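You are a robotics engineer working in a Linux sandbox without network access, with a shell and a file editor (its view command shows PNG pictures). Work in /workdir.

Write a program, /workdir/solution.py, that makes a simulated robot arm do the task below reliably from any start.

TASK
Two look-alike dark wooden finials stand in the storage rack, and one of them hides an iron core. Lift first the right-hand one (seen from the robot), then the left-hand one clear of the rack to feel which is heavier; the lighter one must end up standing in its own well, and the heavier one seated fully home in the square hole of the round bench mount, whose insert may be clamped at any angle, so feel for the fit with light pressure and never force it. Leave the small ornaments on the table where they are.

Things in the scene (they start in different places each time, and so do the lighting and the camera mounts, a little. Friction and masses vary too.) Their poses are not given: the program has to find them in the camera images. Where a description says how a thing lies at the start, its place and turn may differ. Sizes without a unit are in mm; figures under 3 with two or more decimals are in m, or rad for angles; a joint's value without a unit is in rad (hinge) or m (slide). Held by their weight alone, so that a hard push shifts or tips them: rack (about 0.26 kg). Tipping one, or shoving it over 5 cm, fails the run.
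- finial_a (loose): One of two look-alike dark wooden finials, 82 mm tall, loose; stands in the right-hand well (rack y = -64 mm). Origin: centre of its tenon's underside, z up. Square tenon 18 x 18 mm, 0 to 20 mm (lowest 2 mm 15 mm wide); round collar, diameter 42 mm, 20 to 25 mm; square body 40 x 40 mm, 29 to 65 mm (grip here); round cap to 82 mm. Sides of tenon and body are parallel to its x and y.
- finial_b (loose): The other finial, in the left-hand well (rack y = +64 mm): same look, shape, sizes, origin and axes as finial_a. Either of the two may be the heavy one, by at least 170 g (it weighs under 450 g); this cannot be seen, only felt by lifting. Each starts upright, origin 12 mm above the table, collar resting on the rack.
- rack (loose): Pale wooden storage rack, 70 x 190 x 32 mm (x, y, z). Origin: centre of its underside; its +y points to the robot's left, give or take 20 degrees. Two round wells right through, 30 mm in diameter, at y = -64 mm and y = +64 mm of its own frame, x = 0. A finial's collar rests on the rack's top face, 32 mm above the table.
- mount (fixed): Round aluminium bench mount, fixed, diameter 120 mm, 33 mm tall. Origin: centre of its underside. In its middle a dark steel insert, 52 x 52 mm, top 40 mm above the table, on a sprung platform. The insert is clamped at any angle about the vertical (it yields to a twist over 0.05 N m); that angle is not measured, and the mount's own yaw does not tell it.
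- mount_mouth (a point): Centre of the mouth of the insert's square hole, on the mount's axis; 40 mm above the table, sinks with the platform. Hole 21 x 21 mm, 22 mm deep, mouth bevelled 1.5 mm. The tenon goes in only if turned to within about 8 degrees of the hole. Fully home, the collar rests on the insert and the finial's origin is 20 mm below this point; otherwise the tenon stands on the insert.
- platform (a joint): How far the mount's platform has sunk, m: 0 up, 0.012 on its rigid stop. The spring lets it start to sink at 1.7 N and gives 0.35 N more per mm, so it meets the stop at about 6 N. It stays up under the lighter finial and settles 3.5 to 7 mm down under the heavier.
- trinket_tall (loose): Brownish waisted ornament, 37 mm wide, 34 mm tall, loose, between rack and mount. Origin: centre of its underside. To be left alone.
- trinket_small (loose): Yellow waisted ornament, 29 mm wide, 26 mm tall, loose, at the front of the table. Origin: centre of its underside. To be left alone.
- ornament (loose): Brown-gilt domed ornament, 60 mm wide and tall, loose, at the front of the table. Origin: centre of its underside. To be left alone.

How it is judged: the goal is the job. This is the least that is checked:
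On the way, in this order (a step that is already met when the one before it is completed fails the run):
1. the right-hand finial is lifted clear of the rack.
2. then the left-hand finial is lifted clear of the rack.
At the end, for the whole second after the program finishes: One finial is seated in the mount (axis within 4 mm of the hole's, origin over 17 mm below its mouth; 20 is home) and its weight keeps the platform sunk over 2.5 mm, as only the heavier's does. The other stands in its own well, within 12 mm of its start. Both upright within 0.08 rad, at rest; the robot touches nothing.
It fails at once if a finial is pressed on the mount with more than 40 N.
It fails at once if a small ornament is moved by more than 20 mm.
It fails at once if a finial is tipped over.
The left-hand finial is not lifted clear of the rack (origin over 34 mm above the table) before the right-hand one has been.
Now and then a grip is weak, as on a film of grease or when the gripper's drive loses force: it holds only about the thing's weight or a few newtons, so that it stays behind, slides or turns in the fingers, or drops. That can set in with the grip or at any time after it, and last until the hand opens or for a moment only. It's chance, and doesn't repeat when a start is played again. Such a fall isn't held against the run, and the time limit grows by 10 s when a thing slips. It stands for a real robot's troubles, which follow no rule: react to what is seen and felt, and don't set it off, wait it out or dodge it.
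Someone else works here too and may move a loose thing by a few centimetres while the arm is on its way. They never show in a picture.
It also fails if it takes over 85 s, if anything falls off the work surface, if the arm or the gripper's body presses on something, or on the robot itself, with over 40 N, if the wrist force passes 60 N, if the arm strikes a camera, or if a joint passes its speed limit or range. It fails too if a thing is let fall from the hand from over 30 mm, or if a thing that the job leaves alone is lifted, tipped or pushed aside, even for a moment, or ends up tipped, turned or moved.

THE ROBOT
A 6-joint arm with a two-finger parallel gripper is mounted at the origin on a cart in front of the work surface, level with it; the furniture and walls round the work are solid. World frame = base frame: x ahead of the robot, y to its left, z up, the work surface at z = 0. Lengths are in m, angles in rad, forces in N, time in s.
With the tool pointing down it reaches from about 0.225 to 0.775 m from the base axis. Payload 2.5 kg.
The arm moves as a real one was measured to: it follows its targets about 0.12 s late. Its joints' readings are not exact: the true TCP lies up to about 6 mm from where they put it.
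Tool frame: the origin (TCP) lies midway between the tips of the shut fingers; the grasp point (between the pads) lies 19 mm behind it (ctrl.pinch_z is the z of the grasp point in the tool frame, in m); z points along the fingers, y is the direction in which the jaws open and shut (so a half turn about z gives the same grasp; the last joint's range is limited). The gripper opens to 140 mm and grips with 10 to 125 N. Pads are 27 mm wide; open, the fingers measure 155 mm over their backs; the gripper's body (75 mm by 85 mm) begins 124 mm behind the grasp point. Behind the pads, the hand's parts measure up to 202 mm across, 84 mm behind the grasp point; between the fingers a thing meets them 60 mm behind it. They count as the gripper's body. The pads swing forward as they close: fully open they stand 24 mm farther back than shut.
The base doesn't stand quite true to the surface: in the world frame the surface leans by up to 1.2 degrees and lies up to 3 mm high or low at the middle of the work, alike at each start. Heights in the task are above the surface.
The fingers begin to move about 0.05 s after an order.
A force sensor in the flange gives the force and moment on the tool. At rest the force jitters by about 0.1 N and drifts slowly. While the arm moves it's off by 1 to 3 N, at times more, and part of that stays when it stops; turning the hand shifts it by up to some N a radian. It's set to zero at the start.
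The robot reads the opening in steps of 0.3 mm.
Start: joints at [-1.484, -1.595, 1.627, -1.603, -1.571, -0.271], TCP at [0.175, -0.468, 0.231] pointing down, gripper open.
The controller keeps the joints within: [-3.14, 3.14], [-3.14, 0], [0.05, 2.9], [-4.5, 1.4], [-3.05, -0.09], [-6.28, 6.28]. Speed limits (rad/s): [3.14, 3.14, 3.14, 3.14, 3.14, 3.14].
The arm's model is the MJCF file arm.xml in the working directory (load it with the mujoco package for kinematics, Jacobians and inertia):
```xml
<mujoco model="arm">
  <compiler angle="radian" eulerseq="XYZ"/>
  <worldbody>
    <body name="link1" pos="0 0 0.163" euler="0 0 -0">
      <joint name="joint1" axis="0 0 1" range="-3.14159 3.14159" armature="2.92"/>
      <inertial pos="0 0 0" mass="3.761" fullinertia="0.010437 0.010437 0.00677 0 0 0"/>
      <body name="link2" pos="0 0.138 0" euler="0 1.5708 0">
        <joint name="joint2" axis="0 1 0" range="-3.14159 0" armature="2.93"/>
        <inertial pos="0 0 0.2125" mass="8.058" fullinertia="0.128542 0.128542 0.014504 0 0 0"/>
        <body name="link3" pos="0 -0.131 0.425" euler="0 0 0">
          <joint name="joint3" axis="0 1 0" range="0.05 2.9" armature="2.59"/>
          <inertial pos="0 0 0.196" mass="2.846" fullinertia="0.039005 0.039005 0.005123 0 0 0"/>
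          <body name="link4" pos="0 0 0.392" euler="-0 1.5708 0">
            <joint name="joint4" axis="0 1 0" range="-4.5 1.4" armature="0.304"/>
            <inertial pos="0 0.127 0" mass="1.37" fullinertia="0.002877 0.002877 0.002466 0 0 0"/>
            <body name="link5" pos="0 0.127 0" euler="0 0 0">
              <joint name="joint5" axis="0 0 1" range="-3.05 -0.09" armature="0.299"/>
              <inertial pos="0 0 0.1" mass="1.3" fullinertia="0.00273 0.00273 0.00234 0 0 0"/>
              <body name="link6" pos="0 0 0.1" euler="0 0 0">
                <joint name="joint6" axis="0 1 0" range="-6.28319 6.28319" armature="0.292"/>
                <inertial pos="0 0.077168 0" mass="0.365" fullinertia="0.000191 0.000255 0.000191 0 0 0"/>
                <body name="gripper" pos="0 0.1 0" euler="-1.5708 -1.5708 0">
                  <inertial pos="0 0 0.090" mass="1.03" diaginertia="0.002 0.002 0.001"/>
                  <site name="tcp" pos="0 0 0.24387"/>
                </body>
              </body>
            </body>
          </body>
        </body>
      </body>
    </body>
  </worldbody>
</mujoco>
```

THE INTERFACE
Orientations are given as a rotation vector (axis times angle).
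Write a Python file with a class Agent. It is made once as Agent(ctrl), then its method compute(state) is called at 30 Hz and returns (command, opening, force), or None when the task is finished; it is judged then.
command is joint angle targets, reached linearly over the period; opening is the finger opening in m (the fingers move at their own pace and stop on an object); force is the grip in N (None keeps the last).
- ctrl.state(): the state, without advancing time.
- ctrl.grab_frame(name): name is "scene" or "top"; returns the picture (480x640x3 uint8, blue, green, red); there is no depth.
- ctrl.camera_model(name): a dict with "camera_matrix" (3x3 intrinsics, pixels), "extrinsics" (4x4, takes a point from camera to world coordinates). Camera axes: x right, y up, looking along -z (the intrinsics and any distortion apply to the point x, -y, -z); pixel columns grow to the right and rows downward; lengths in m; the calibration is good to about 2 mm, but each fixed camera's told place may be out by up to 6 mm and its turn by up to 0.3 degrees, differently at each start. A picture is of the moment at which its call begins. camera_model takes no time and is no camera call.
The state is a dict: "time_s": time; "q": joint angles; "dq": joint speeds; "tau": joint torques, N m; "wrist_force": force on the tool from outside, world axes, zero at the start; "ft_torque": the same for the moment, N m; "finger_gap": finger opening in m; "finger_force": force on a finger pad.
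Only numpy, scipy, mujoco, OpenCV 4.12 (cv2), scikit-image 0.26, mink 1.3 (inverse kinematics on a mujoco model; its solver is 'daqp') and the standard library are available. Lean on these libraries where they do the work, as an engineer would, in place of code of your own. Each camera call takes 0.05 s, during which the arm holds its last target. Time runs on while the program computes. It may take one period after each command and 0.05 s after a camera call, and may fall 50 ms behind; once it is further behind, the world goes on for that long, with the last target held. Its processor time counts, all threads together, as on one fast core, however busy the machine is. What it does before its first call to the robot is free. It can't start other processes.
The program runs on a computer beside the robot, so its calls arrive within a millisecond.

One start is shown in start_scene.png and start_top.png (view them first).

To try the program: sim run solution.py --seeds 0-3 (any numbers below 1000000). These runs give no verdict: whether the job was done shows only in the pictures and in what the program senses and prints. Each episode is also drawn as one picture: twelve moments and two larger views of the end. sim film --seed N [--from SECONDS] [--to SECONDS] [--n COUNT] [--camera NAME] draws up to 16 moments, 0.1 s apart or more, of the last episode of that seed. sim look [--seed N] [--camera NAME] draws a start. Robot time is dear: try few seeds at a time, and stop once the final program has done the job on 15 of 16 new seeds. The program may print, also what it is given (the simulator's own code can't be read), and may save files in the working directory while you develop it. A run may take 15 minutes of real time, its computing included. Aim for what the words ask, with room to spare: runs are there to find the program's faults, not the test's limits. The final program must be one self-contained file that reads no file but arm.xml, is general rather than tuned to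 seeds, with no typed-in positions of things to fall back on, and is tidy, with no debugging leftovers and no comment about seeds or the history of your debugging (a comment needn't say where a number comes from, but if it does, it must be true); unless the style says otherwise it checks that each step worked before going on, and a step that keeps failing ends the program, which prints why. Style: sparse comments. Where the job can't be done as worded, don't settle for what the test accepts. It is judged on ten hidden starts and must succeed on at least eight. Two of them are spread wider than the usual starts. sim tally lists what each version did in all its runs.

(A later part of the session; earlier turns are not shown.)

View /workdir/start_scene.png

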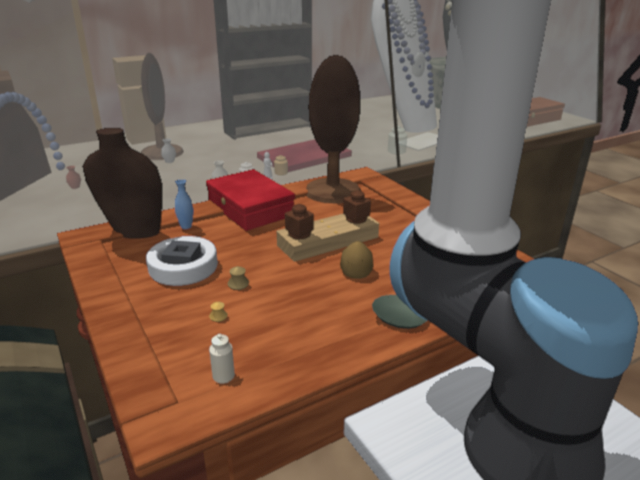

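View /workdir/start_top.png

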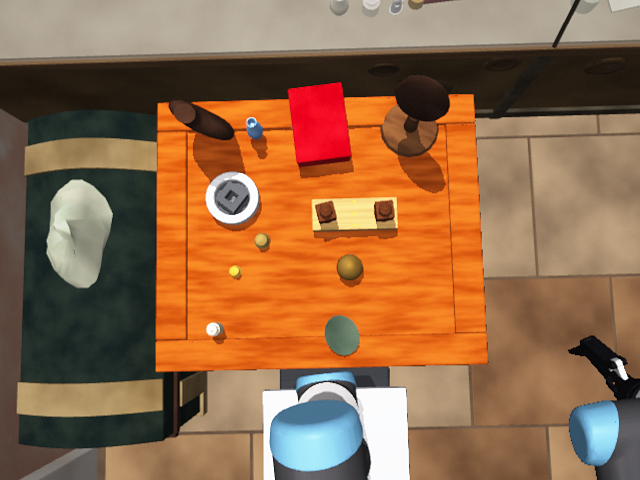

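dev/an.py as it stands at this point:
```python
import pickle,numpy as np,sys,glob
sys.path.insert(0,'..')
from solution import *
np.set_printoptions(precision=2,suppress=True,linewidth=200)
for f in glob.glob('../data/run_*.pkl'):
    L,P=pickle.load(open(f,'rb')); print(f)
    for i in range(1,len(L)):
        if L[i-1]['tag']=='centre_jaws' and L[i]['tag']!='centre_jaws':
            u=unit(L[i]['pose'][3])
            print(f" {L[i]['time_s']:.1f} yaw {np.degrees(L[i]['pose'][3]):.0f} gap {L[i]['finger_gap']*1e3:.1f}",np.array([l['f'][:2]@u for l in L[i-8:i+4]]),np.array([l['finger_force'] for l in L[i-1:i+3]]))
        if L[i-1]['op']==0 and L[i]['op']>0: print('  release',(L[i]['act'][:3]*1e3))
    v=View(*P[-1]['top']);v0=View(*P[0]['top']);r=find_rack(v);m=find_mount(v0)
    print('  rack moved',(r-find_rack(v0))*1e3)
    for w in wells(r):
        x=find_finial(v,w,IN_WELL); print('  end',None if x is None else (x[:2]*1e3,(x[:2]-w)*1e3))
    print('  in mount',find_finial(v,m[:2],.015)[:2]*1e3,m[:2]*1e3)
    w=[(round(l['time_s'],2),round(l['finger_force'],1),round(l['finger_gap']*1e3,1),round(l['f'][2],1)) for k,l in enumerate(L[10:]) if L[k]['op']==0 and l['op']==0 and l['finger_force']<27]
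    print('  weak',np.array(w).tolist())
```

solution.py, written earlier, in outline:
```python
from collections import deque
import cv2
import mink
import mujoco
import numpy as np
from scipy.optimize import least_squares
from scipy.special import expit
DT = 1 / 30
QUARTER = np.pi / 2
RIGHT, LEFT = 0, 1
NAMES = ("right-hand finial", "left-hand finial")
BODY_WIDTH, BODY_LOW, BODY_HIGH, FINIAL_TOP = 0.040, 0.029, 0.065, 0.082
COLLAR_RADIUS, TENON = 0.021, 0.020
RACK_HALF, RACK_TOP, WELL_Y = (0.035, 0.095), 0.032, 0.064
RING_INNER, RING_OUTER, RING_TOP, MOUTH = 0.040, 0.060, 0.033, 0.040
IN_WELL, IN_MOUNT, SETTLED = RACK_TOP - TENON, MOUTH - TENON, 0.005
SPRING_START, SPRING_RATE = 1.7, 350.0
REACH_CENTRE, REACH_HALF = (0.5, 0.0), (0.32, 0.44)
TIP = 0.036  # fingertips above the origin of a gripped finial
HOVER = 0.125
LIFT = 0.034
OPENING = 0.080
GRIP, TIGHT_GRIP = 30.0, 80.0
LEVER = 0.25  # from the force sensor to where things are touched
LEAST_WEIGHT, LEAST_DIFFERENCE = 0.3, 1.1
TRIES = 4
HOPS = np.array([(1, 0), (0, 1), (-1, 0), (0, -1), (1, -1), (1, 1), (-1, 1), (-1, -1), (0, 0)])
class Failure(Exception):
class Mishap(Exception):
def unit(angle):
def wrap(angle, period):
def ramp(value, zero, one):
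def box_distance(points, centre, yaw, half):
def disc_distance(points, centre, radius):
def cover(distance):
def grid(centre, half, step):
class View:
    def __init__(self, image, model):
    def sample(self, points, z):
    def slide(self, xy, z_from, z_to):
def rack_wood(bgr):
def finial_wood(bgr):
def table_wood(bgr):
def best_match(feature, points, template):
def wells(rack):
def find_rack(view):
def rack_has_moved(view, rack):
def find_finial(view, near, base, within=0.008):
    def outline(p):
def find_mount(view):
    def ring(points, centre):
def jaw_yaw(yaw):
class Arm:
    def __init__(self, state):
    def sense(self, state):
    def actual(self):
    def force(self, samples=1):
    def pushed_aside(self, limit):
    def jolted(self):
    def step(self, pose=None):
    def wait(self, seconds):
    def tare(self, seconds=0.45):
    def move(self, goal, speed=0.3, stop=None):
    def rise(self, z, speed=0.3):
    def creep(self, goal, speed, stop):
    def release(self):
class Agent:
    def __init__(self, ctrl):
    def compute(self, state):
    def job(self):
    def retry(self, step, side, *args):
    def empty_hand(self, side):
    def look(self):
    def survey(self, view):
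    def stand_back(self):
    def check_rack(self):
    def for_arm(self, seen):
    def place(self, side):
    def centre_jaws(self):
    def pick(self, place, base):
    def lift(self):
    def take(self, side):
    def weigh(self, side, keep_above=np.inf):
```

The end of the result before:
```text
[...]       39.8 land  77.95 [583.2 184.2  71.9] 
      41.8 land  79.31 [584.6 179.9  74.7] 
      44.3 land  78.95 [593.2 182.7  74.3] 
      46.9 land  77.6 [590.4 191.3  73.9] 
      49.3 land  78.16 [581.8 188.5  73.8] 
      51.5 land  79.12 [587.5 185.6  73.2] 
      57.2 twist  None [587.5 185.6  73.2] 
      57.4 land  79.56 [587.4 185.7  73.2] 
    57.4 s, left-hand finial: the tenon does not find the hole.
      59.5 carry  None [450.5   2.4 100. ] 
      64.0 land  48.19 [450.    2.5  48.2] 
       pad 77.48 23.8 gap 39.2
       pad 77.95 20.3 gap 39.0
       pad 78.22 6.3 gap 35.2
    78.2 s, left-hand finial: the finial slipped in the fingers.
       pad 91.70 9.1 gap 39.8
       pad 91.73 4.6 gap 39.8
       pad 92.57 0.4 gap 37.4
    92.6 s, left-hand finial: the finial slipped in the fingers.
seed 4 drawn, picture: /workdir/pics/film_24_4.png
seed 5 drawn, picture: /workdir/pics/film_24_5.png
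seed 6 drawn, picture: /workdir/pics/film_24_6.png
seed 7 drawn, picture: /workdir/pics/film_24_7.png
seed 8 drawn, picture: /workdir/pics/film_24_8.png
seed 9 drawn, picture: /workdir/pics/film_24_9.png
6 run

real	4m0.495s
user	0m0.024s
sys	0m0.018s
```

```bash
cd /workdir/dev; cat > an.py <<'E'
import pickle,numpy as np,sys,glob
sys.path.insert(0,'..')
from solution import *
np.set_printoptions(precision=2,suppress=True,linewidth=200)
for f in sys.argv[1:]:
    L,P=pickle.load(open(f'../data/run_{f}.pkl','rb')); print(f)
    for i in range(1,len(L)):
        if L[i-1]['tag']=='centre_jaws' and L[i]['tag']!='centre_jaws':
            u=unit(L[i]['pose'][3])
            print(f" {L[i]['time_s']:.1f} yaw {np.degrees(L[i]['pose'][3]):.0f} gap {L[i]['finger_gap']*1e3:.1f}",L[i]['pose'][:2]*1e3,np.array([l['f'][:2]@u for l in L[i-6:i+3]]),np.array([l['finger_force'] for l in L[i-1:i+3]]))
        if L[i-1]['op']==0 and L[i]['op']>0: print('  release',(L[i]['act'][:3]*1e3),np.degrees(L[i]['act'][3]).round())
    m=find_mount(View(*P[0]['top']))
    for p in P:
        v=View(*p['top'])
        if np.linalg.norm([l for l in L if l['time_s']>=p['t']][0]['pose'][:2]-L[0]['pose'][:2])>.01: continue
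        r=find_rack(v);F=[find_finial(v,w,IN_WELL) for w in wells(r)]+[find_finial(v,m[:2],.015)]
        print(f"  view {p['t']:.1f} rack",r*[1e3,1e3,57.3],[None if x is None else (x*[1e3,1e3,57.3],(x[:2]-w)*1e3) for x,w in zip(F,wells(r)+[m[:2]])])
E
python an.py 48991 57796 53851 58698 44496 48615; python plot.py ../data/run_53851.pkl 72 99
```

View /workdir/pics/a.png

View /workdir/pics/film_24_8.png

View /workdir/pics/film_24_9.png

```text
48991
 6.7 yaw -173 gap 54.3 [516.11  21.5 ] [ 0.    0.02  0.03 -0.02  0.03  0.02 -0.9   0.01  0.22] [0.  0.3 0.  0. ]
 9.8 yaw -83 gap 46.4 [522.98  22.28] [0.01 0.07 0.04 0.   0.02 0.04 0.28 0.23 0.02] [0.   0.01 0.   0.  ]
  release [523.31  19.24  48.19] -83.0
 22.3 yaw -158 gap 41.3 [556.61 142.53] [ 0.01  0.01  0.01  0.03  0.    0.02  1.22  1.71 -0.08] [0.   0.39 6.36 0.  ]
 25.0 yaw -68 gap 40.5 [556.02 142.28] [-0.04  0.05 -0.02  0.04  0.02  0.02  0.1  -0.05 -0.06] [ 0.    4.79 16.42  0.  ]
  release [ 496.01 -158.09   50.3 ] -105.0
  view 0.0 rack [532.35  83.64 -15.23] [(array([515.86,  21.47,   7.45]), array([ 0.32, -0.41])), (array([549.12, 144.77,  21.97]), array([-0.04, -0.62])), None]
  view 38.7 rack [532.37  83.63 -15.27] [(array([515.33,  22.35,   6.02]), array([-0.18,  0.47])), None, (array([ 489.95, -154.09,  -19.09]), array([ 0.03, -2.06]))]
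  view 38.7 rack [532.37  83.63 -15.27] [(array([515.31,  22.29,   6.44]), array([-0.2,  0.4])), None, (array([ 489.94, -154.07,  -19.02]), array([ 0.02, -2.04]))]
57796
 6.5 yaw -161 gap 40.5 [ 442.25 -211.55] [-0.02 -0.01 -0.01 -0.01 -0.02  0.01  0.26  0.63  0.06] [ 0.    3.99 15.    0.  ]
 9.5 yaw -71 gap 48.2 [ 442.05 -211.77] [-0.03 -0.02  0.03 -0.02 -0.04 -0.01  0.95  1.12 -0.01] [0.   0.23 0.25 0.  ]
  release [ 443.27 -215.44   48.19] -71.0
 21.6 yaw -23 gap 40.3 [487.35 -96.6 ] [ 0.02  0.04  0.01  0.02 -0.02 -0.02 -0.69 -1.39  0.  ] [ 0.    1.16 12.64  0.  ]
 24.2 yaw -113 gap 43.5 [487.2  -96.61] [ 0.04 -0.01  0.01  0.01  0.01  0.02  0.26  0.16 -0.06] [0. 0. 0. 0.]
  release [486.69 -97.93  48.2 ] -113.0
 36.4 yaw -161 gap 40.3 [ 443.34 -215.53] [ 0.01 -0.02 -0.02 -0.04 -0.02 -0.01  2.34  1.71 -0.08] [ 0.    0.74 11.51  0.  ]
 39.1 yaw -71 gap 40.3 [ 443.21 -215.56] [ 0.04  0.06  0.01  0.03 -0.01  0.04 -1.85 -1.81 -0.16] [ 0.    0.82 10.95  0.  ]
  release [581.03 149.22  53.7 ] -71.0
  view 0.0 rack [ 463.58 -151.85  -20.84] [(array([ 442.26, -211.55,   19.05]), array([1.45, 0.12])), (array([486.27, -92.63, -22.91]), array([-0.07, -0.59])), None]
  view 67.6 rack [ 463.51 -151.93  -20.29] [None, (array([484.6 , -94.74, -24.26]), array([-1.1 , -2.84])), (array([578.8 , 150.93,  20.42]), array([0.83, 2.43]))]
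  view 67.6 rack [ 463.51 -151.93  -20.29] [None, (array([484.61, -94.73, -24.26]), array([-1.09, -2.83])), (array([578.78, 150.93,  20.24]), array([0.81, 2.43]))]
53851
 8.0 yaw -21 gap 43.5 [480.31  49.4 ] [-0.01 -0.02 -0.03 -0.01 -0.01 -0.02  1.32  1.01 -0.07] [0.   0.38 0.26 0.  ]
 11.2 yaw -111 gap 42.4 [481.87  48.83] [ 0.05  0.   -0.01  0.01  0.02 -0.03 -1.15 -1.14 -0.03] [0.   0.56 0.29 0.  ]
  release [482.25  49.94  48.2 ] -111.0
 23.4 yaw -167 gap 40.5 [474.31 177.81] [-0.02 -0.04  0.   -0.   -0.   -0.01  0.94  1.11  0.02] [ 0.    5.74 16.77  0.  ]
 26.1 yaw -77 gap 40.5 [474.05 177.76] [ 0.05 -0.    0.05  0.01  0.02 -0.   -0.19 -0.14  0.04] [ 0.    5.48 16.77  0.  ]
  release [474.09 178.01  48.19] -77.0
 38.3 yaw -21 gap 41.3 [482.28  49.91] [-0.04  0.02  0.04 -0.   -0.03  0.04 -0.84 -0.94  0.  ] [0.   0.26 0.22 0.  ]
 41.1 yaw -111 gap 39.5 [481.67  50.15] [ 0.01 -0.03 -0.03 -0.01 -0.01 -0.03  0.68  0.54  0.06] [ 0.   10.98 25.69  0.  ]
  release [481.71  50.21  81.13] -111.0
 52.7 yaw -22 gap 41.3 [481.63  50.52] [-0.03 -0.04  0.03 -0.02 -0.01  0.02  0.9   1.08 -0.06] [0.   0.23 0.26 0.  ]
 55.5 yaw -112 gap 39.5 [482.23  50.28] [-0.01  0.01 -0.01  0.05 -0.02  0.02  0.44  0.31  0.04] [ 0.   11.01 25.7   0.  ]
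  release [482.28  50.33  81.13] -112.0
 67.2 yaw -22 gap 39.8 [482.09  50.63] [-0.03  0.01 -0.   -0.01 -0.02 -0.08 -1.68 -1.29 -0.23] [ 0.09 11.53 25.41  0.  ]
 69.9 yaw -112 gap 39.5 [482.09  50.63] [-0.01 -0.01  0.    0.02  0.02  0.02  0.26  0.11  0.04] [ 0.01 11.03 25.7   0.  ]
  view 0.0 rack [475.76 113.79   3.42] [(array([480.25,  49.42, -21.48]), array([ 0.67, -0.48])), (array([472.27, 177.33,  12.93]), array([ 0.33, -0.35])), None]
  view 46.0 rack [475.77 113.47   3.44] [(array([480.19,  49.8 , -21.87]), array([0.58, 0.21])), (array([472.3 , 177.62,  11.92]), array([0.36, 0.26])), None]
  view 60.4 rack [475.77 113.47   3.44] [(array([480.05,  50.15, -21.84]), array([0.44, 0.57])), (array([472.27, 177.61,  11.91]), array([0.34, 0.26])), None]
58698
 6.1 yaw -155 gap 54.3 [ 449.11 -120.72] [-0.01  0.03 -0.01  0.01 -0.02  0.   -0.19 -0.08  0.15] [0. 0. 0. 0.]
 9.3 yaw -65 gap 45.3 [ 455.43 -117.93] [-0.01  0.02 -0.01 -0.   -0.03  0.02  0.79  0.05 -0.04] [0.  0.3 0.  0. ]
  release [ 456.46 -120.25   48.19] -65.0
 21.5 yaw -167 gap 61.5 [460.21   6.79] [ 0.36  0.33  0.36  0.37 -0.   -0.01  2.62  2.38 -0.54] [0.13 1.01 0.9  0.  ]
 24.1 yaw -77 gap 44.3 [450.01   4.35] [-0.02 -0.02 -0.01 -0.   -0.01  0.    2.1   1.   -0.01] [0.   0.57 0.18 0.  ]
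  release [450.38   2.39  48.19] -77.0
 73.6 yaw -168 gap 46.4 [453.65   2.79] [-0.02 -0.02 -0.01 -0.02 -0.01  0.01  2.29  1.05 -0.17] [0.   0.76 0.31 0.  ]
 76.3 yaw -78 gap 40.3 [450.64   2.14] [ 0.01 -0.01  0.02 -0.02  0.01  0.02 -2.75 -2.85 -0.25] [ 0.    0.83 11.2   0.  ]
  release [450.59   2.25  81.06] -78.0
 88.0 yaw -169 gap 40.3 [450.69   1.89] [ 0.03 -0.02 -0.   -0.01 -0.03  0.01 -0.84  1.99  0.16] [ 0.    1.58 12.86  0.  ]
 90.7 yaw -79 gap 40.3 [450.82   1.92] [-0.01  0.03  0.03 -0.01 -0.03 -0.03 -2.28 -1.17 -0.13] [ 0.    0.65 12.19  0.  ]
  release [450.81   2.07  81.12] -79.0
  view 0.0 rack [451.21 -57.42  -1.65] [(array([ 448.88, -120.83,   24.64]), array([-0.49,  0.56])), (array([452.84,   6.27,  13.01]), array([-0.22, -0.29])), None]
  view 67.1 rack [451.62 -57.14  -2.13] [(array([ 450.96, -119.38,   24.13]), array([1.71, 1.71])), (array([456.12,   6.73,  12.24]), array([ 2.13, -0.09])), None]
  view 81.2 rack [451.77 -57.01  -2.25] [(array([ 450.97, -119.33,   24.15]), array([1.71, 1.63])), (array([456.19,   6.35,  11.41]), array([ 1.91, -0.6 ])), None]
  view 95.5 rack [451.78 -57.02  -2.24] [(array([ 450.98, -119.36,   24.05]), array([1.71, 1.61])), (array([456.36,   6.22,  10.57]), array([ 2.08, -0.71])), None]
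44496
 7.3 yaw -171 gap 40.3 [541.16  72.05] [ 0.03 -0.01  0.03 -0.03  0.   -0.01  0.93  1.27 -0.03] [ 0.    1.11 12.57  0.  ]
 10.5 yaw -81 gap 42.4 [541.03  71.99] [ 0.    0.05  0.02  0.02 -0.01  0.05  0.62 -0.01  0.03] [0.   0.03 0.   0.  ]
  release [541.22  70.83  48.18] -81.0
 22.8 yaw -147 gap 44.3 [606.63 180.71] [-0.02  0.   -0.01  0.01 -0.02 -0.04 -1.69 -1.15  0.17] [0.   0.49 0.32 0.  ]
 25.5 yaw -57 gap 41.3 [608.36 181.82] [0.03 0.02 0.05 0.04 0.02 0.02 1.79 0.16 0.1 ] [0.   0.52 4.53 0.  ]
  release [445.61 -60.12  48.07] -133.0
  view 0.0 rack [573.85 126.41 -30.84] [(array([541.17,  72.05,   9.25]), array([0.12, 0.6 ])), (array([606.43, 182.37,  33.12]), array([-0.23,  1.01])), None]
  view 37.3 rack [573.87 126.44 -30.85] [(array([539.64,  71.62,  10.62]), array([-1.42,  0.13])), None, (array([445.09, -59.49,  48.29]), array([ 0.12, -0.68]))]
  view 37.3 rack [573.87 126.43 -30.84] [(array([539.68,  71.65,  10.92]), array([-1.38,  0.17])), None, (array([445.07, -59.55, -41.12]), array([ 0.1 , -0.75]))]
48615
 7.7 yaw -8 gap 45.3 [ 434.31 -209.01] [ 0.01 -0.02  0.04 -0.01 -0.02  0.02 -1.66 -0.79  0.07] [0.   0.5  0.24 0.  ]
 10.7 yaw -98 gap 47.4 [ 431.75 -208.79] [ 0.02  0.02  0.02 -0.01 -0.02 -0.01  1.29  0.89  0.03] [0.   0.56 0.16 0.  ]
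  release [ 431.24 -212.29   48.18] -98.0
 22.9 yaw -158 gap 43.5 [435.22 -84.48] [-0.01 -0.03 -0.04 -0.01 -0.04 -0.   -0.71  0.13  0.03] [0.   0.13 0.   0.  ]
 25.6 yaw -68 gap 40.3 [436.76 -83.85] [ 0.01  0.02 -0.02 -0.   -0.   -0.03  0.55 -0.16 -0.06] [ 0.    0.31 11.05  0.  ]
  release [436.88 -84.01  48.17] -68.0
 38.0 yaw -8 gap 41.3 [ 431.28 -212.34] [ 0.04 -0.01 -0.04 -0.01  0.03  0.01  1.63  1.04 -0.14] [0.   0.66 0.26 0.  ]
 40.7 yaw -98 gap 39.5 [ 431.92 -212.43] [-0.03  0.03 -0.02 -0.02  0.   -0.   -1.15 -0.85 -0.3 ] [ 0.04 11.13 25.38  0.  ]
  release [484.68  44.21  51.09] -75.0
  view 0.0 rack [ 436.08 -145.     -1.67] [(array([ 434.4 , -209.02,   -7.89]), array([ 0.18, -0.05])), (array([438.3 , -81.18,  22.2 ]), array([ 0.36, -0.16])), None]
  view 52.3 rack [ 436.08 -145.     -1.67] [None, (array([437.51, -81.32,  22.78]), array([-0.43, -0.29])), (array([485.33,  46.58,  14.87]), array([-0.82, -0.47]))]
  view 52.3 rack [ 436.08 -145.     -1.67] [None, (array([437.53, -81.35,  22.66]), array([-0.41, -0.32])), (array([485.38,  46.62,  14.8 ]), array([-0.78, -0.43]))]
```

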